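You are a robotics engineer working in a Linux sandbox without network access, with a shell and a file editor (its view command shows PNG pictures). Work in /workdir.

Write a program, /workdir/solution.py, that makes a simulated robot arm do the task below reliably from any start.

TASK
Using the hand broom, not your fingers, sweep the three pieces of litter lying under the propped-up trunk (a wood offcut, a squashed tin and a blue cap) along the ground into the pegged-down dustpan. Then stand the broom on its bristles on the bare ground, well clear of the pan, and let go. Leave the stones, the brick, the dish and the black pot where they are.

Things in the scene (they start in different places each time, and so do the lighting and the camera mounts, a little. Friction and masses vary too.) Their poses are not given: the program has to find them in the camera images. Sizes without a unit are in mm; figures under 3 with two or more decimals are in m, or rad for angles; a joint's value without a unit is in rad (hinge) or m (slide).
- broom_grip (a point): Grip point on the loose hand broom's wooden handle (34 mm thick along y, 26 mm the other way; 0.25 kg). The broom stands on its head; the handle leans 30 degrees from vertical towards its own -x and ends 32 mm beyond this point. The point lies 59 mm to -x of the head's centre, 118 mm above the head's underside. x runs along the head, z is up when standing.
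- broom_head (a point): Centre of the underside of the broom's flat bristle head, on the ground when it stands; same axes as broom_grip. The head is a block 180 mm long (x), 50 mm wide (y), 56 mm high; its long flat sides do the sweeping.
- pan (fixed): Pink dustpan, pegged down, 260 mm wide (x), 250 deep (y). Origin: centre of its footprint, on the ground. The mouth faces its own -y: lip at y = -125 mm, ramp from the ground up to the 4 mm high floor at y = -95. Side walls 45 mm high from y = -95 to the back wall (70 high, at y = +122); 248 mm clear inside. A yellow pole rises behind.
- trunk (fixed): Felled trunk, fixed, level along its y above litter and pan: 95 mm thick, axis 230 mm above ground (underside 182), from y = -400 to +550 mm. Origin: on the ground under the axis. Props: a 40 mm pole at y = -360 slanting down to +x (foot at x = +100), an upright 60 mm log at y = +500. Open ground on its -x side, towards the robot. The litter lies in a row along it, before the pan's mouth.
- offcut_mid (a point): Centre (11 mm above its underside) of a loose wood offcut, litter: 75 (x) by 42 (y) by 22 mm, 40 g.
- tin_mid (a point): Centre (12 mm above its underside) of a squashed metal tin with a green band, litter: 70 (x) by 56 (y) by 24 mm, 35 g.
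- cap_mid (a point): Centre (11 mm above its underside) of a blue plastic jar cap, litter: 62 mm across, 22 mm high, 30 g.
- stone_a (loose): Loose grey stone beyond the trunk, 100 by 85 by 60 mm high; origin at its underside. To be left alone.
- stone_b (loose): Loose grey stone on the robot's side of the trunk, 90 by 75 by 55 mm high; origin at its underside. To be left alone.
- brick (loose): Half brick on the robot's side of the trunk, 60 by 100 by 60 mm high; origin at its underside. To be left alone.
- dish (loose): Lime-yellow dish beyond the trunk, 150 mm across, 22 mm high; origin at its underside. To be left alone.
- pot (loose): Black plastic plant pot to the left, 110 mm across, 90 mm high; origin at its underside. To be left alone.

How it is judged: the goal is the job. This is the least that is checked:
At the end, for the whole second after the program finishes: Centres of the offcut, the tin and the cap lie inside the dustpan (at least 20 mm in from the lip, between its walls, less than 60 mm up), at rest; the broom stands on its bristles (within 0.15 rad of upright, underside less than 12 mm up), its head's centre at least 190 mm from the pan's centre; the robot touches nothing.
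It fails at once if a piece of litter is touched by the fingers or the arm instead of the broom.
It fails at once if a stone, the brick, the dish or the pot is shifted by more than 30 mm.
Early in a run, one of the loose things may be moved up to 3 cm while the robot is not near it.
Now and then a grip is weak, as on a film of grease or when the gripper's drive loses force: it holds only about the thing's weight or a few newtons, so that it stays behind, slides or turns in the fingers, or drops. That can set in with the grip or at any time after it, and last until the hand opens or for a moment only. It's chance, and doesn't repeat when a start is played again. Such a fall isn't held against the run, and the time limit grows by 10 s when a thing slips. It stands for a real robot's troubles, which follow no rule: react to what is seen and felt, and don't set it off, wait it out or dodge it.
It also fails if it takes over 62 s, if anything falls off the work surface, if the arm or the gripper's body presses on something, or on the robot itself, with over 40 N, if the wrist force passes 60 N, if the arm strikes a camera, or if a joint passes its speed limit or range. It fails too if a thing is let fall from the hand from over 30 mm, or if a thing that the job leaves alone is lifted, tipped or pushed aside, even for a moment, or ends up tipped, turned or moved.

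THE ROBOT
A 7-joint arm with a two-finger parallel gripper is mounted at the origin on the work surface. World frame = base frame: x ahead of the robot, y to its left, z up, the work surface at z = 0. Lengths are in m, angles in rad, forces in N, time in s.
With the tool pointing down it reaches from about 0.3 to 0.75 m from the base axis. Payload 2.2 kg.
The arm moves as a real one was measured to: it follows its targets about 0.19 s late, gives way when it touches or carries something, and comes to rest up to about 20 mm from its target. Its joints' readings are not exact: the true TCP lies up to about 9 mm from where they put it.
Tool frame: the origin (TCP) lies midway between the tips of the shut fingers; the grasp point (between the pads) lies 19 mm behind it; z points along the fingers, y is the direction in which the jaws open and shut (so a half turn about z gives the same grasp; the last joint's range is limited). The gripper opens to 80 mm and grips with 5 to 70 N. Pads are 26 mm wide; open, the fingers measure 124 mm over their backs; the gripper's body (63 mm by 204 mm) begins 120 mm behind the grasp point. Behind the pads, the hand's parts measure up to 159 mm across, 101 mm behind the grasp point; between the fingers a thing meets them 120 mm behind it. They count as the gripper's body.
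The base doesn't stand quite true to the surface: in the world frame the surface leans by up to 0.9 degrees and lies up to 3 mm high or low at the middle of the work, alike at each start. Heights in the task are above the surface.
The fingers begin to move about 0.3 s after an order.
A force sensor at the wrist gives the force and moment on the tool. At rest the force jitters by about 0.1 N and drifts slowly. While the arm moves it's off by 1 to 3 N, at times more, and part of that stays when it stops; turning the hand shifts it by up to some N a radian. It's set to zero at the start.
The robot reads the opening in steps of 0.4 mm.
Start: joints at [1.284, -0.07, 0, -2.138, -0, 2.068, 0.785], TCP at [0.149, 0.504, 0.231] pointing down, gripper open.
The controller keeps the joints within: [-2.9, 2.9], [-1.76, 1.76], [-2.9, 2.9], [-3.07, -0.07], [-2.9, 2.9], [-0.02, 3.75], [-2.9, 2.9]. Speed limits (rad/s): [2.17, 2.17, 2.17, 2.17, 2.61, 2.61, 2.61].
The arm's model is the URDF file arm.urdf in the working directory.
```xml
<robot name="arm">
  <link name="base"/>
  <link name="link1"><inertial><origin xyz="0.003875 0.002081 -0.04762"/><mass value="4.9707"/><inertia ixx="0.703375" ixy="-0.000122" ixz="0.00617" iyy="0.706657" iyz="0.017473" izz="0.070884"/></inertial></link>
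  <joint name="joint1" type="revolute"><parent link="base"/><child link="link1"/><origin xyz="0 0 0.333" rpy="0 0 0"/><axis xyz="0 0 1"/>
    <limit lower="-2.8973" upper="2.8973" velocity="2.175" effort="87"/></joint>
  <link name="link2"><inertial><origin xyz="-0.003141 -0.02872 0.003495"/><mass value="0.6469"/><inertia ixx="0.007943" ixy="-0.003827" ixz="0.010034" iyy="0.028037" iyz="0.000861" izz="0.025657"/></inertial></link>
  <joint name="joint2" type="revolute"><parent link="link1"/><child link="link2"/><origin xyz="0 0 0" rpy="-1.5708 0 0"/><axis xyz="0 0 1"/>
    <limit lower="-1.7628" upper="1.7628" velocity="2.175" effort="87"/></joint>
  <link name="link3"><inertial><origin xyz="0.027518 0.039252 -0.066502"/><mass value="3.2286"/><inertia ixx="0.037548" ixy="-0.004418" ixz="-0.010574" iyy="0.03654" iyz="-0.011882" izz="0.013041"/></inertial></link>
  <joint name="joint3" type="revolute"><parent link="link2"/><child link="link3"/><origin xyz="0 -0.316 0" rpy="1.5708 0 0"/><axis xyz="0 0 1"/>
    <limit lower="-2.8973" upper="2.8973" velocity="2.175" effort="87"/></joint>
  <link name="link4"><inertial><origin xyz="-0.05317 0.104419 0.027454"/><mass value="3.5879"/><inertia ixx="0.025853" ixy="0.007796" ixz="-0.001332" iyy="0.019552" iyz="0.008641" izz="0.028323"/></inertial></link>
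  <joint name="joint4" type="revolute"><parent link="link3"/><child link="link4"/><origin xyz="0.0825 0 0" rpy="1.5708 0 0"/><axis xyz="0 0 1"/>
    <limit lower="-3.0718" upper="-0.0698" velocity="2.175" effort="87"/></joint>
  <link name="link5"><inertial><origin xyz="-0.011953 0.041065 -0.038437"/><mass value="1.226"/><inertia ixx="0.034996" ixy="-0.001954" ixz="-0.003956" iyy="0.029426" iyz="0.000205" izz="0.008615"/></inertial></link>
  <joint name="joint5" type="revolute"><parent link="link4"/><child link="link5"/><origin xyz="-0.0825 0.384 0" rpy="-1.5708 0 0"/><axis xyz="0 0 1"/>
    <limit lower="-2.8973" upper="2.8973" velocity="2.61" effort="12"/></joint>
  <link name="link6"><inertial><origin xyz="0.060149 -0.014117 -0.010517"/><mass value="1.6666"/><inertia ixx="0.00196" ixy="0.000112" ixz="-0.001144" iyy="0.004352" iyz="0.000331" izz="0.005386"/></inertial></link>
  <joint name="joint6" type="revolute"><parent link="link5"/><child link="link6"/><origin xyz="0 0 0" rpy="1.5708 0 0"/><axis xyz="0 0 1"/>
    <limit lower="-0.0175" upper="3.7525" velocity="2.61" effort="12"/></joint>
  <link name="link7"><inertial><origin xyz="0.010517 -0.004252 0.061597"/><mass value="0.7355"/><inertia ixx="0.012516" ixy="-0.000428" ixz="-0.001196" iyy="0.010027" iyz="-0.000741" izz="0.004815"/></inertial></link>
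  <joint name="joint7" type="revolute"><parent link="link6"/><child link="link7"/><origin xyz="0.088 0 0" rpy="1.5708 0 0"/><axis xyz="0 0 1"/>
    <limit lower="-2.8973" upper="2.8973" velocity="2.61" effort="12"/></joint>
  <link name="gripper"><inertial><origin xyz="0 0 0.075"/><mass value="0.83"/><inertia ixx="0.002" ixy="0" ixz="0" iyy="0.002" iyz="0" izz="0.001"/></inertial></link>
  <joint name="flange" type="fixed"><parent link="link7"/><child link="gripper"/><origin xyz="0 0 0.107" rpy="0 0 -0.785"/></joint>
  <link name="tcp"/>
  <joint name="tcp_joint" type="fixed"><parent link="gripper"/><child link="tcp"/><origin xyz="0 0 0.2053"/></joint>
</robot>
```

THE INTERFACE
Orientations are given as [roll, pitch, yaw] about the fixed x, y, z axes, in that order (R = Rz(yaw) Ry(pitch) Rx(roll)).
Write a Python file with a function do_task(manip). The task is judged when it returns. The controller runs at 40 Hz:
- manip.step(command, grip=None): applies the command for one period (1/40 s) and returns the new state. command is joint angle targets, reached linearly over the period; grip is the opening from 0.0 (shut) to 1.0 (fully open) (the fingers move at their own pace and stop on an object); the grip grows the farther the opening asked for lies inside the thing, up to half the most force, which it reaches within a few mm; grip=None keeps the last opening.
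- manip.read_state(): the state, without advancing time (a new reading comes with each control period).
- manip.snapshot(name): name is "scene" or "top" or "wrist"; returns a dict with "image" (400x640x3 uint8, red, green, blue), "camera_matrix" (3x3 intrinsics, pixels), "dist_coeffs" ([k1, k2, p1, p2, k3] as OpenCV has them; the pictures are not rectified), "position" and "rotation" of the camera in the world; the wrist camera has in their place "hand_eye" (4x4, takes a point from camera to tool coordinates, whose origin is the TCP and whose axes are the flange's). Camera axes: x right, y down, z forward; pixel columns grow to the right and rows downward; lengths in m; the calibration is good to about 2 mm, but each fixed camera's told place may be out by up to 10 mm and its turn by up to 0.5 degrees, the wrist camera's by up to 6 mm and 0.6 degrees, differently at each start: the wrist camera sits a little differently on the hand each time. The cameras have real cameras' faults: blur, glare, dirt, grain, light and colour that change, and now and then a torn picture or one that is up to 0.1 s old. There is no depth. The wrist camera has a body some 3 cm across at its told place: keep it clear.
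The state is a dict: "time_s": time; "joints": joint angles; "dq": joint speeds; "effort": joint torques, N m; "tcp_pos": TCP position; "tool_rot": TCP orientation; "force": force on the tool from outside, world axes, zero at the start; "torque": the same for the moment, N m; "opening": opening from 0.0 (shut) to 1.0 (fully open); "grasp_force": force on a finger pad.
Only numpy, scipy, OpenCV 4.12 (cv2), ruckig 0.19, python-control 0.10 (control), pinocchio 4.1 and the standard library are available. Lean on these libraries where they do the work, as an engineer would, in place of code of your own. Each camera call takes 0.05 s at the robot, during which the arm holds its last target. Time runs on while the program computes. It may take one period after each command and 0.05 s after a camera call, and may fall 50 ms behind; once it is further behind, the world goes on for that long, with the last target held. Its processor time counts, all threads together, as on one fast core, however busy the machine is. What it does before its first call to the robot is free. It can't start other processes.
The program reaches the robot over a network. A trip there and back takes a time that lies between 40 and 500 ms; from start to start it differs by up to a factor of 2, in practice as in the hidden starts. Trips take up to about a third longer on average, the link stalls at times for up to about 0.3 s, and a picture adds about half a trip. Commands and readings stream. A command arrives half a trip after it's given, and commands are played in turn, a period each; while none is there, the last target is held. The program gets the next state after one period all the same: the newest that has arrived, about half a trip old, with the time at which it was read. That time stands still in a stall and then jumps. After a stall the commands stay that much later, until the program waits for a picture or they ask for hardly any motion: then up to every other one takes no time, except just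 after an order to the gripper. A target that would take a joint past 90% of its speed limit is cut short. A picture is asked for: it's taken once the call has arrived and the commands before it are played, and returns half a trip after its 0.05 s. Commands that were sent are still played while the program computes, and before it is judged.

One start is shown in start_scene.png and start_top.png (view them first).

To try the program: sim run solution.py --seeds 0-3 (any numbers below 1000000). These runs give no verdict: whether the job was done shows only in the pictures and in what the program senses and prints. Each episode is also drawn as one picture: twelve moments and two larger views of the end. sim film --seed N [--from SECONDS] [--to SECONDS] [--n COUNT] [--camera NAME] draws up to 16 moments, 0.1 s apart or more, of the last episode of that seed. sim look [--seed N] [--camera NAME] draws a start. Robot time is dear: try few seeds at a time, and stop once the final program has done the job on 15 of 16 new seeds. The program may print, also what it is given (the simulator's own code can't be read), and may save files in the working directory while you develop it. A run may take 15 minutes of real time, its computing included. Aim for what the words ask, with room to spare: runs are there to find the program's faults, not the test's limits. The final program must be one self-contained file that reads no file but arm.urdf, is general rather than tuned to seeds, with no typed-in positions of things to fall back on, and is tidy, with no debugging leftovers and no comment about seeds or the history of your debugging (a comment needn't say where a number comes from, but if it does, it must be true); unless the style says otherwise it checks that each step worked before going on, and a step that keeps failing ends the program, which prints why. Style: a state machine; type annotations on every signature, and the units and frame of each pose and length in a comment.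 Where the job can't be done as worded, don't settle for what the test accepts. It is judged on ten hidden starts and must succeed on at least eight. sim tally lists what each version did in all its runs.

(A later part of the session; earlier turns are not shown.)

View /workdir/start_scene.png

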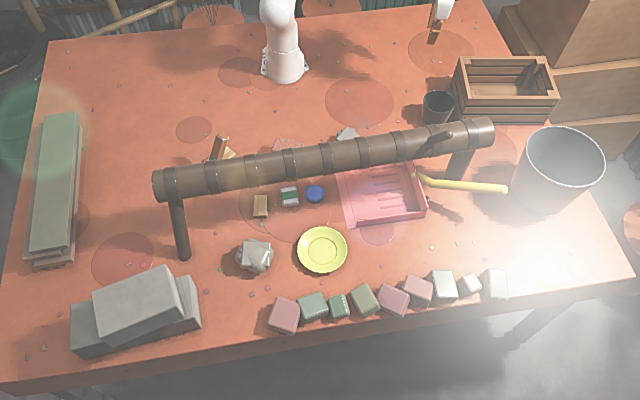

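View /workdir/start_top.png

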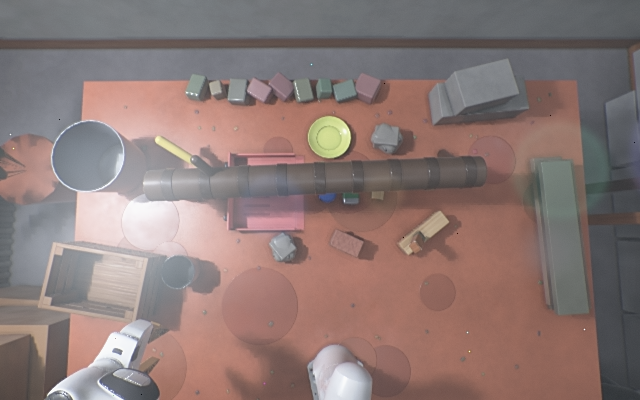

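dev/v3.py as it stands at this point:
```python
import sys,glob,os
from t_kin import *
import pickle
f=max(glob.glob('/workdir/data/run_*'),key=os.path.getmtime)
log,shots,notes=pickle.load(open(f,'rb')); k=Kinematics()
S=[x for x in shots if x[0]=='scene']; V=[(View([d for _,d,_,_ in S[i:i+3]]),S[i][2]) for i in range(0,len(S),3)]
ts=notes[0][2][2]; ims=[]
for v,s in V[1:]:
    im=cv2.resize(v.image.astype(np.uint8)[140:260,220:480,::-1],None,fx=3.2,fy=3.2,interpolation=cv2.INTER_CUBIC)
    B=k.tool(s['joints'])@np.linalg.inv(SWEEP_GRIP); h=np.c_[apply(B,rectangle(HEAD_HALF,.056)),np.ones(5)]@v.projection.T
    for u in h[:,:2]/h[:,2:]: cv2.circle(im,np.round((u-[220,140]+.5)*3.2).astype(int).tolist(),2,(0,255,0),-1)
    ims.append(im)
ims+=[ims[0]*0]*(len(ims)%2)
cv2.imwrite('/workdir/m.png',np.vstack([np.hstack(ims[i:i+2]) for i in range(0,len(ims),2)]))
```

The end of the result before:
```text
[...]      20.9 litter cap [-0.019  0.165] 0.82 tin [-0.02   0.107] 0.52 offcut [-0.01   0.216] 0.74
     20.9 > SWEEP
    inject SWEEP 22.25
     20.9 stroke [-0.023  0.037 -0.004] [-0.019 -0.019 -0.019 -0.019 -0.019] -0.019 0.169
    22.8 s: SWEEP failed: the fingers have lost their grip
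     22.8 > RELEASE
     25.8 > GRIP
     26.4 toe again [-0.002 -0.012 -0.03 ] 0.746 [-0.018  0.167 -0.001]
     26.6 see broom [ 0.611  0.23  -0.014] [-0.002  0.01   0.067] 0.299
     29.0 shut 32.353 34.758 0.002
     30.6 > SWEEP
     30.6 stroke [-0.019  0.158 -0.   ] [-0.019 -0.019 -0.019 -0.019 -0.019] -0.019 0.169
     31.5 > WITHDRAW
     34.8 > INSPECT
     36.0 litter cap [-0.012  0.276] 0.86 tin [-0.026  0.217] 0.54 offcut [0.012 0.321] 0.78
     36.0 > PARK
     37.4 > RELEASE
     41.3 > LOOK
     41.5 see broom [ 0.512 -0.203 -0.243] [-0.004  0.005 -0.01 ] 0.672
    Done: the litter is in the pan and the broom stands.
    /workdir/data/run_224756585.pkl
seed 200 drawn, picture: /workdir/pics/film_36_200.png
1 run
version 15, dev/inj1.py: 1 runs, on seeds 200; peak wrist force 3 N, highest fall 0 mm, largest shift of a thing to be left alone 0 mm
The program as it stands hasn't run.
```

```bash
cd /workdir; sim run solution.py --seeds 210-213; sim tally | tail -1
```

```text
seed 210: ran (32.71 s, 0.32 s of it while the program computed)
  peaks (forces smoothed over 0.04 s; joint_speed as a share of its limit): {'wrist_N': 3.0, 'joint_speed': 0.52}
  printed:
    Done: the litter is in the pan and the broom stands.
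seed 211: ran (33.21 s, 0.39 s of it while the program computed)
  peaks (forces smoothed over 0.04 s; joint_speed as a share of its limit): {'wrist_N': 4.03, 'joint_speed': 0.49}
  printed:
    Done: the litter is in the pan and the broom stands.
seed 212: ran (35.83 s, 0.41 s of it while the program computed)
  peaks (forces smoothed over 0.04 s; joint_speed as a share of its limit): {'wrist_N': 3.61, 'joint_speed': 0.48}
  printed:
    Done: the litter is in the pan and the broom stands.
seed 213: ran (41.69 s, 0.41 s of it while the program computed)
  peaks (forces smoothed over 0.04 s; joint_speed as a share of its limit): {'wrist_N': 3.11, 'joint_speed': 0.47}
  printed:
    9.8 s: GRIP failed: the hand does not bear the broom's weight
    Done: the litter is in the pan and the broom stands.
seed 210 drawn, picture: /workdir/pics/film_40_210.png
seed 211 drawn, picture: /workdir/pics/film_40_211.png
seed 212 drawn, picture: /workdir/pics/film_40_212.png
seed 213 drawn, picture: /workdir/pics/film_40_213.png
4 run
version 16, solution.py as it stands: 4 runs, on seeds 210-213; peak wrist force 4 N, highest fall 0 mm, largest shift of a thing to be left alone 0 mm
```

```bash
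cd /workdir; sim run solution.py --seeds 214-217; sim tally | tail -1; cat > dev/ends.py <<'E'
import sys,glob,cv2,numpy as np,os
R=[]
for s in sys.argv[1:]:
    im=cv2.imread(max(glob.glob(f'/workdir/pics/film_*_{s}.png'),key=os.path.getmtime))
    row=np.hstack([cv2.resize(im[450:675,900:1200],(600,450),interpolation=cv2.INTER_CUBIC)[100:400,60:560],cv2.resize(im[675:,:600],(400,300)),im[740:1040,640:1140]])
    cv2.putText(row,s,(5,25),0,.9,(0,255,255),2); R.append(row)
cv2.imwrite('/workdir/m.png',np.vstack(R))
E
python3 dev/ends.py 210 211 212 213; cp m.png a.png; python3 dev/ends.py 214 215 216 217
```

View /workdir/a.png

View /workdir/m.png

```text
seed 214: ran (49.04 s, 0.47 s of it while the program computed)
  peaks (forces smoothed over 0.04 s; joint_speed as a share of its limit): {'wrist_N': 4.01, 'joint_speed': 0.48}
  printed:
    12.4 s: ENTER failed: the handle has moved in the fingers
    20.2 s: GRIP failed: the handle has moved in the fingers
    Done: the litter is in the pan and the broom stands.
seed 215: ran (34.33 s, 0.48 s of it while the program computed)
  peaks (forces smoothed over 0.04 s; joint_speed as a share of its limit): {'wrist_N': 5.35, 'joint_speed': 0.48}
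  printed:
    Done: the litter is in the pan and the broom stands.
seed 216: ran (36.03 s, 0.47 s of it while the program computed)
  peaks (forces smoothed over 0.04 s; joint_speed as a share of its limit): {'wrist_N': 3.18, 'joint_speed': 0.48}
  printed:
    Done: the litter is in the pan and the broom stands.
seed 217: ran (33.61 s, 0.47 s of it while the program computed)
  peaks (forces smoothed over 0.04 s; joint_speed as a share of its limit): {'wrist_N': 3.27, 'joint_speed': 0.48}
  printed:
    Done: the litter is in the pan and the broom stands.
seed 214 drawn, picture: /workdir/pics/film_44_214.png
seed 215 drawn, picture: /workdir/pics/film_44_215.png
seed 216 drawn, picture: /workdir/pics/film_44_216.png
seed 217 drawn, picture: /workdir/pics/film_44_217.png
4 run
version 16, solution.py as it stands: 8 runs, on seeds 210-217; peak wrist force 5 N, highest fall 0 mm, largest shift of a thing to be left alone 0 mm
```

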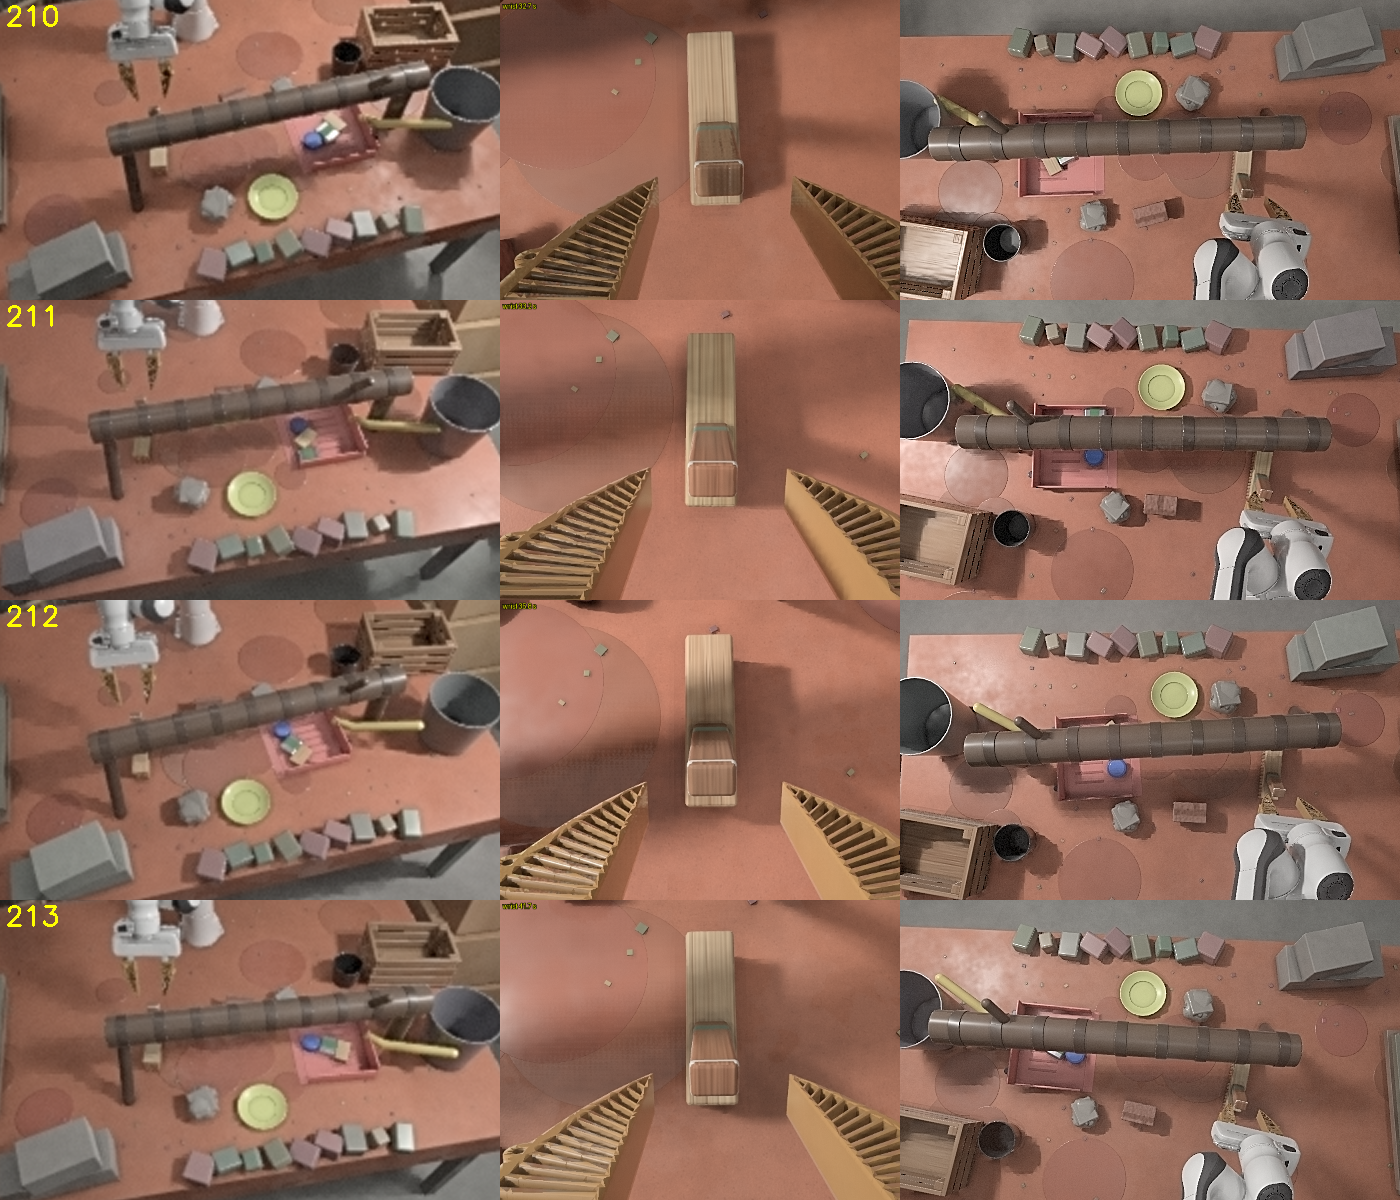

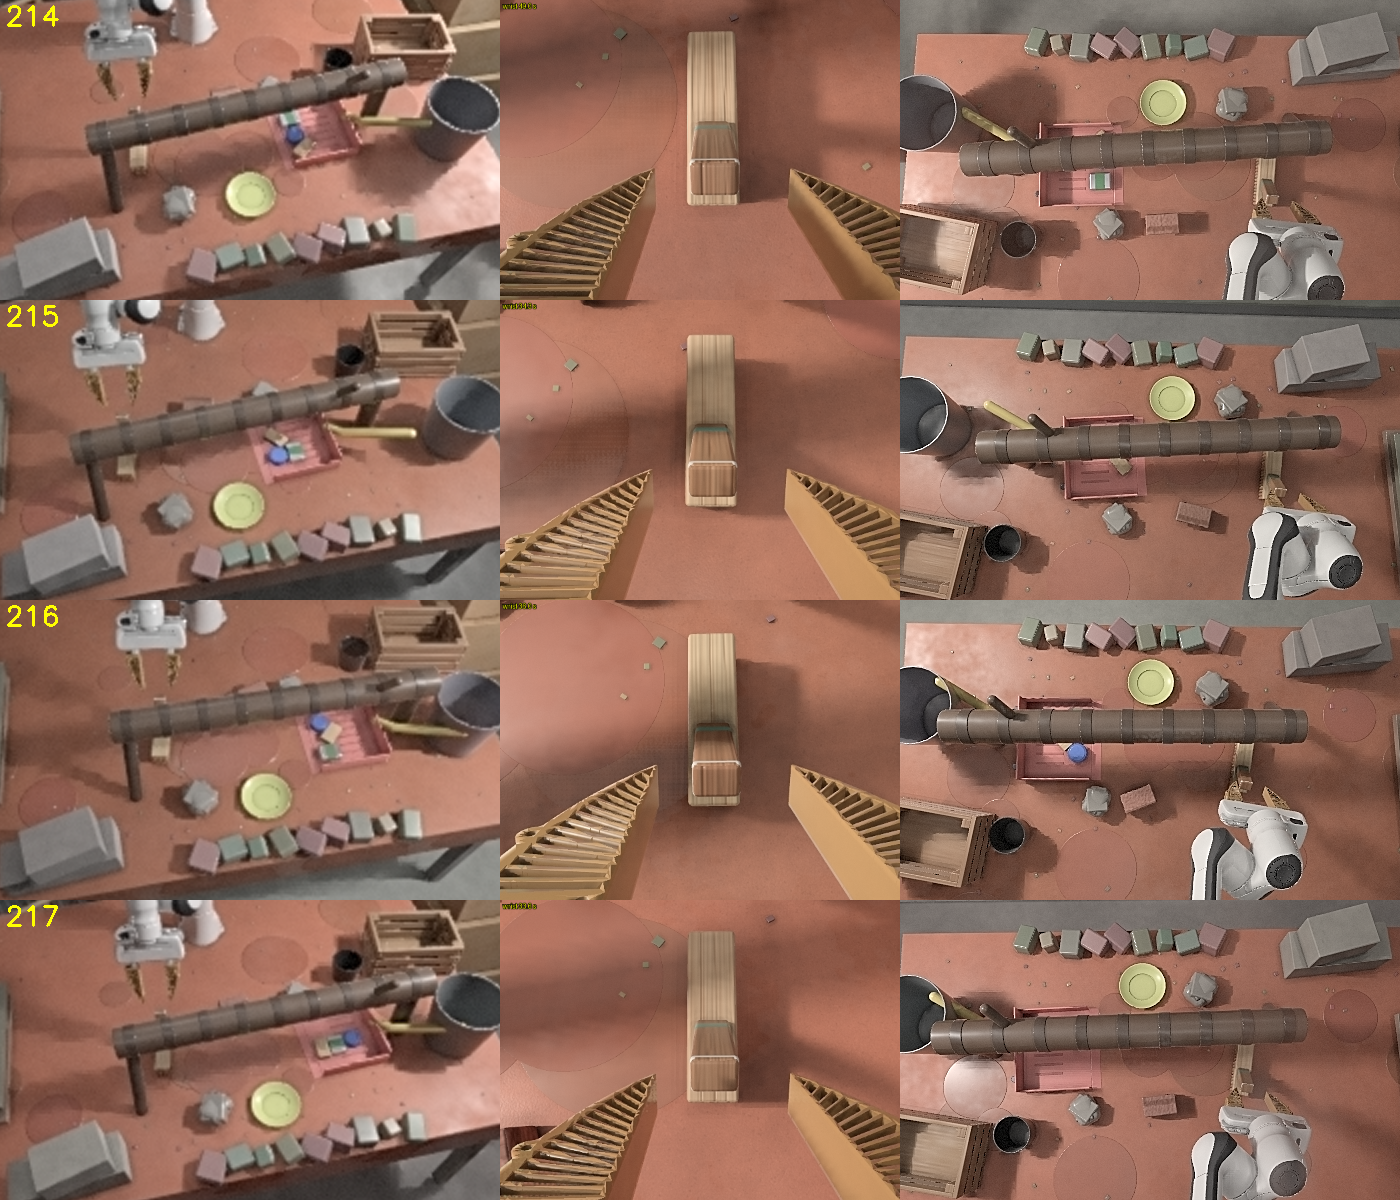

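```bash
cd /workdir; sim run solution.py --seeds 218-221; sim tally | tail -1; python3 dev/ends.py 218 219 220 221
```

View /workdir/m.png

```text
seed 218: ran (34.84 s, 0.48 s of it while the program computed)
  peaks (forces smoothed over 0.04 s; joint_speed as a share of its limit): {'wrist_N': 3.66, 'joint_speed': 0.69}
  printed:
    Done: the litter is in the pan and the broom stands.
seed 219: ran (43.13 s, 0.53 s of it while the program computed)
  peaks (forces smoothed over 0.04 s; joint_speed as a share of its limit): {'wrist_N': 3.16, 'joint_speed': 0.52}
  printed:
    11.0 s: GRIP failed: the handle has moved in the fingers
    Done: the litter is in the pan and the broom stands.
seed 220: ran (35.63 s, 0.42 s of it while the program computed)
  peaks (forces smoothed over 0.04 s; joint_speed as a share of its limit): {'wrist_N': 3.74, 'joint_speed': 0.48}
  printed:
    Done: the litter is in the pan and the broom stands.
seed 221: ran (31.29 s, 0.43 s of it while the program computed)
  peaks (forces smoothed over 0.04 s; joint_speed as a share of its limit): {'wrist_N': 3.08, 'joint_speed': 0.49}
  printed:
    Done: the litter is in the pan and the broom stands.
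seed 218 drawn, picture: /workdir/pics/film_48_218.png
seed 219 drawn, picture: /workdir/pics/film_48_219.png
seed 220 drawn, picture: /workdir/pics/film_48_220.png
seed 221 drawn, picture: /workdir/pics/film_48_221.png
4 run
version 16, solution.py as it stands: 12 runs, on seeds 210-221; peak wrist force 5 N, highest fall 0 mm, largest shift of a thing to be left alone 0 mm
```

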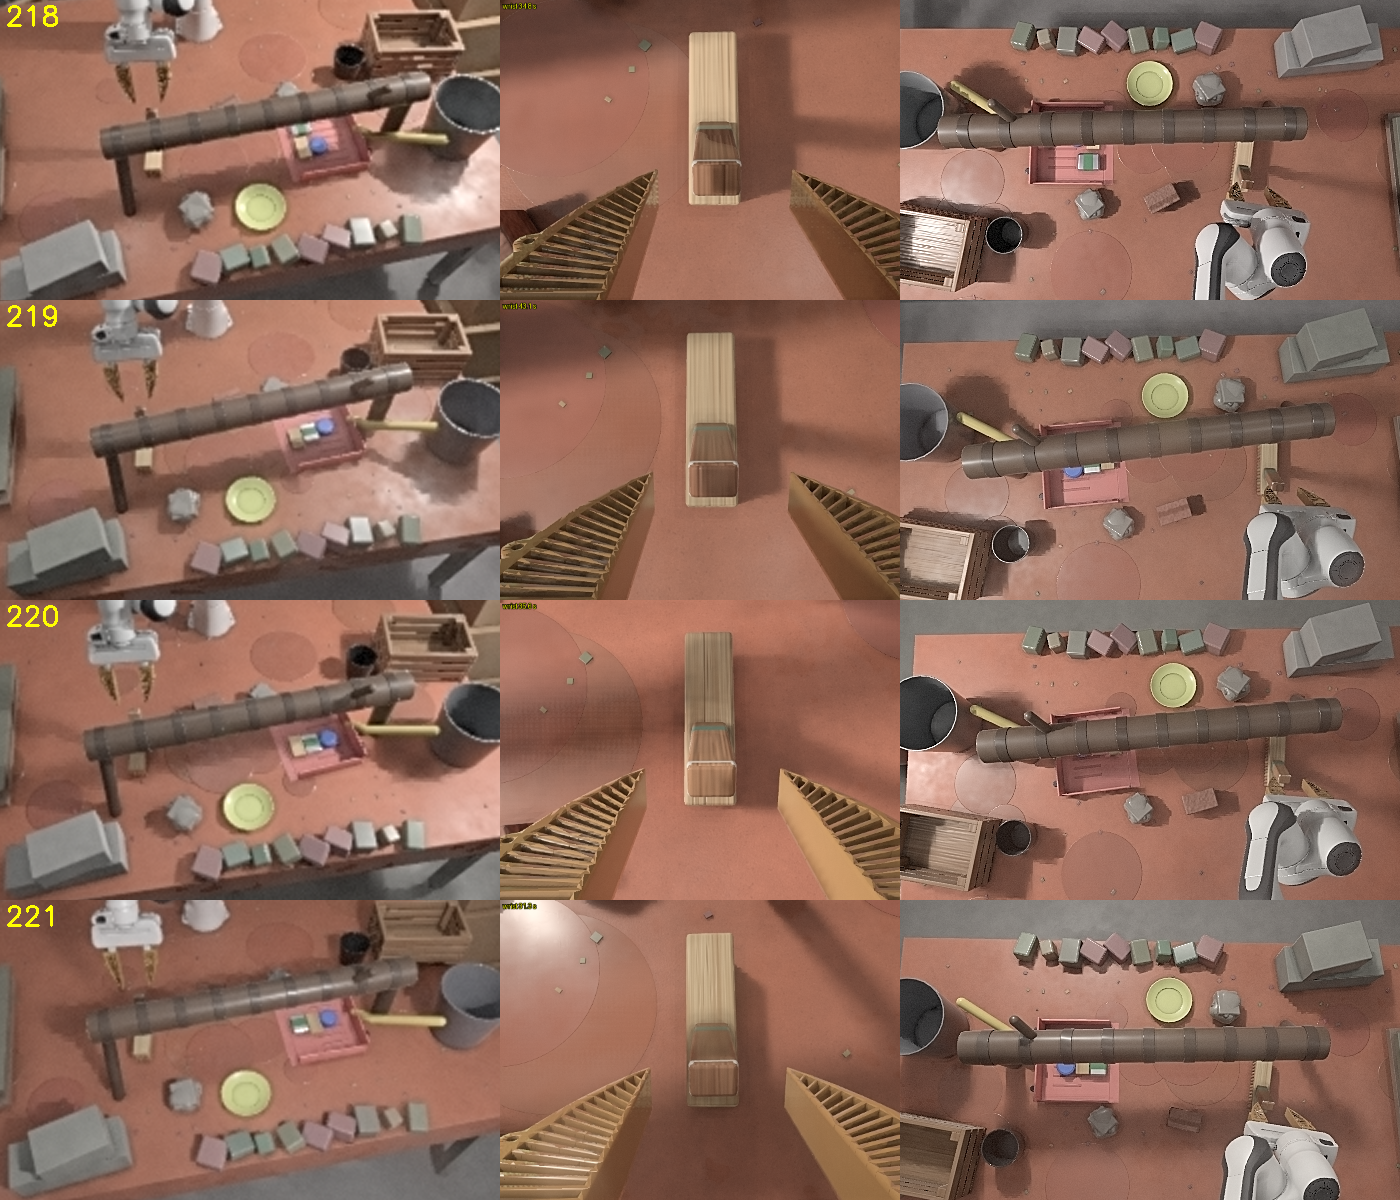

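```bash
cd /workdir; sim run solution.py --seeds 222-225; sim tally | tail -1; python3 dev/ends.py 222 223 224 225
```

View /workdir/m.png

```text
seed 222: ran (44.56 s, 0.42 s of it while the program computed)
  peaks (forces smoothed over 0.04 s; joint_speed as a share of its limit): {'wrist_N': 3.04, 'joint_speed': 0.7}
  printed:
    Done: the litter is in the pan and the broom stands.
seed 223: ran (51.93 s, 0.28 s of it while the program computed)
  peaks (forces smoothed over 0.04 s; joint_speed as a share of its limit): {'wrist_N': 7.45, 'joint_speed': 0.48}
  printed:
    22.5 s: SWEEP failed: the broom has sunk to the ground
    31.3 s: SWEEP failed: the broom has sunk to the ground
    40.0 s: SWEEP failed: the broom has sunk to the ground
    48.6 s: SWEEP failed: the broom has sunk to the ground
    Giving up: SWEEP keeps failing (the broom has sunk to the ground).
seed 224: ran (31.22 s, 0.42 s of it while the program computed)
  peaks (forces smoothed over 0.04 s; joint_speed as a share of its limit): {'wrist_N': 3.39, 'joint_speed': 0.49}
  printed:
    Done: the litter is in the pan and the broom stands.
seed 225: ran (46.62 s, 0.53 s of it while the program computed)
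  peaks (forces smoothed over 0.04 s; joint_speed as a share of its limit): {'wrist_N': 3.34, 'joint_speed': 0.7}
  printed:
    Done: the litter is in the pan and the broom stands.
seed 222 drawn, picture: /workdir/pics/film_52_222.png
seed 223 drawn, picture: /workdir/pics/film_52_223.png
seed 224 drawn, picture: /workdir/pics/film_52_224.png
seed 225 drawn, picture: /workdir/pics/film_52_225.png
4 run
version 16, solution.py as it stands: 16 runs, on seeds 210-225; peak wrist force 8 N, highest fall 0 mm, largest shift of a thing to be left alone 0 mm
```

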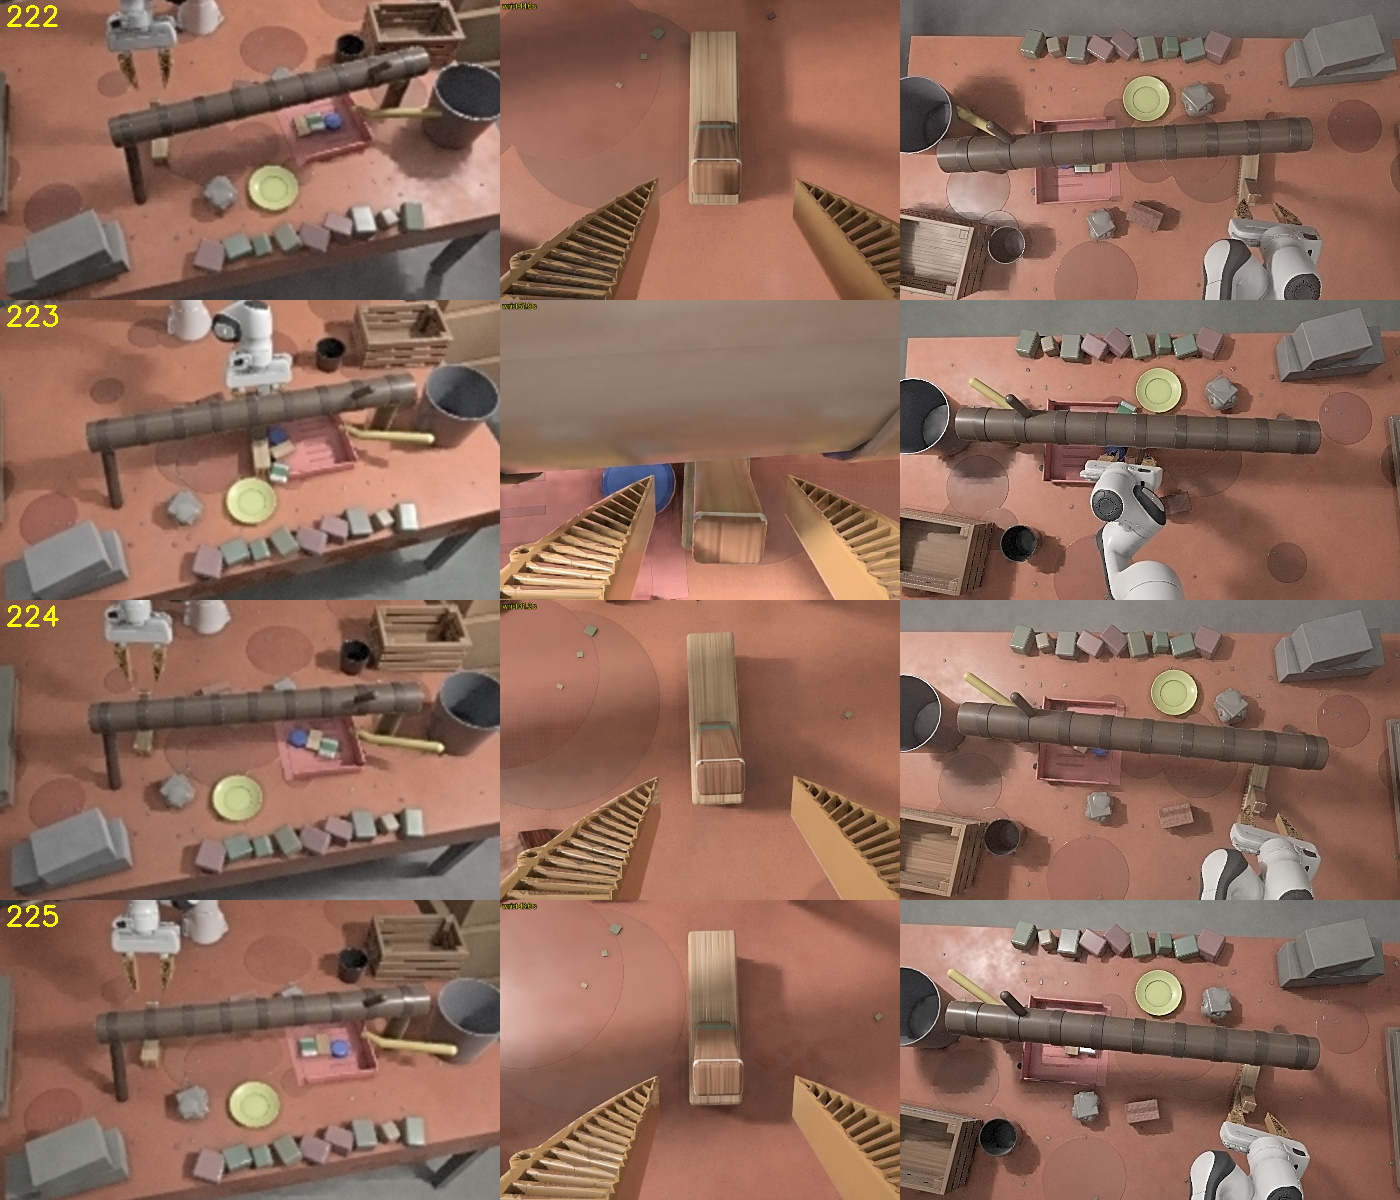

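```bash
cd /workdir; sim film --seed 223 --from 16 --to 32 --n 12 --camera scene; python3 -m pyflakes solution.py; grep -nEi "note\(|seed|debug|pickle|open\(" solution.py; grep -n "print(" solution.py; python3 - <<'E'
import ast
t=ast.parse(open('/workdir/solution.py').read())
print('unannotated:',[n.name for n in ast.walk(t) if isinstance(n,ast.FunctionDef) and (n.returns is None or any(a.annotation is None and a.arg!='self' for a in n.args.args))])
E
sim tally | tail -6; cp $(ls -t pics/part_*_223.png | head -1) m.png
```

View /workdir/m.png

```text
picture: /workdir/pics/part_3_223.png
987:                print(f"{self.arm.time:.1f} s: {state.name} failed: {failure}")
996:        print(f"Not done: {self.remark}." if self.remark else "Done: the litter is in the pan and the broom stands.")
1000:        print(f"Giving up: {reason}.")
unannotated: []
version 11, solution.py: 4 runs, on seeds 200-203; peak wrist force 5 N, highest fall 0 mm, largest shift of a thing to be left alone 51 mm
version 12, dev/try.py: 2 runs, on seeds 202-203; peak wrist force 5 N, highest fall 0 mm, largest shift of a thing to be left alone 51 mm
version 13, dev/try.py: 1 runs, on seeds 203; peak wrist force 4 N, highest fall 0 mm, largest shift of a thing to be left alone 0 mm
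version 14, dev/inj1.py: 1 runs, on seeds 202; peak wrist force 4 N, highest fall 0 mm, largest shift of a thing to be left alone 0 mm
version 15, dev/inj1.py: 1 runs, on seeds 200; peak wrist force 3 N, highest fall 0 mm, largest shift of a thing to be left alone 0 mm
version 16, solution.py as it stands: 16 runs, on seeds 210-225; peak wrist force 8 N, highest fall 0 mm, largest shift of a thing to be left alone 0 mm
```

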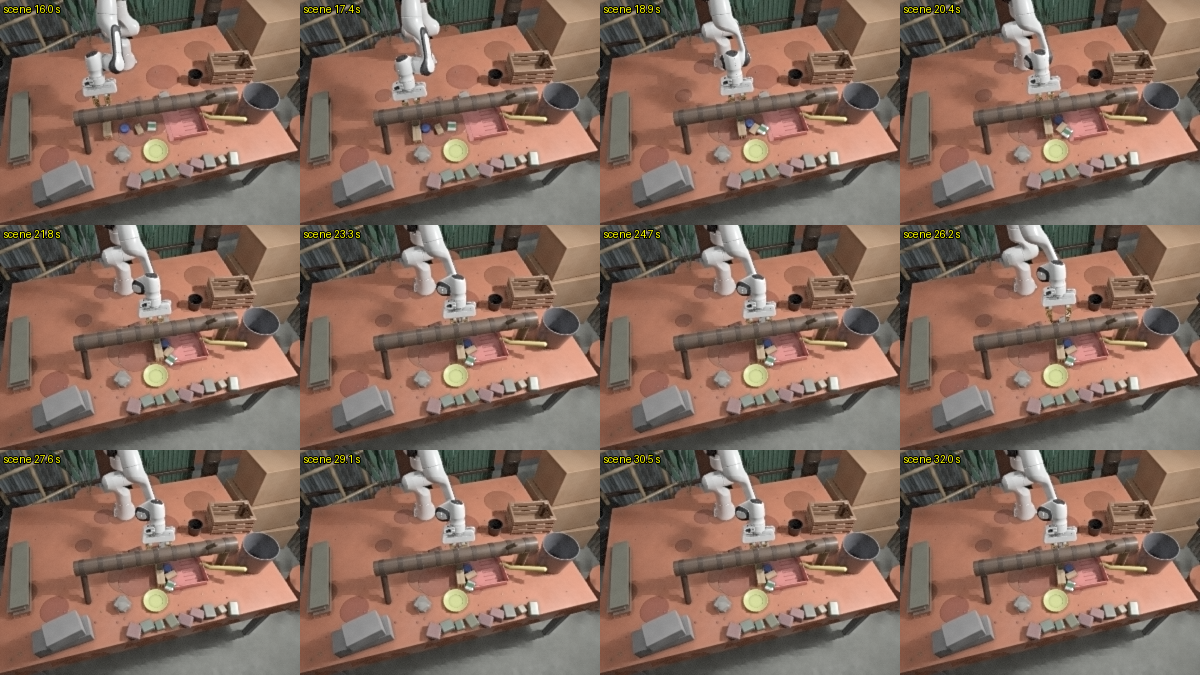

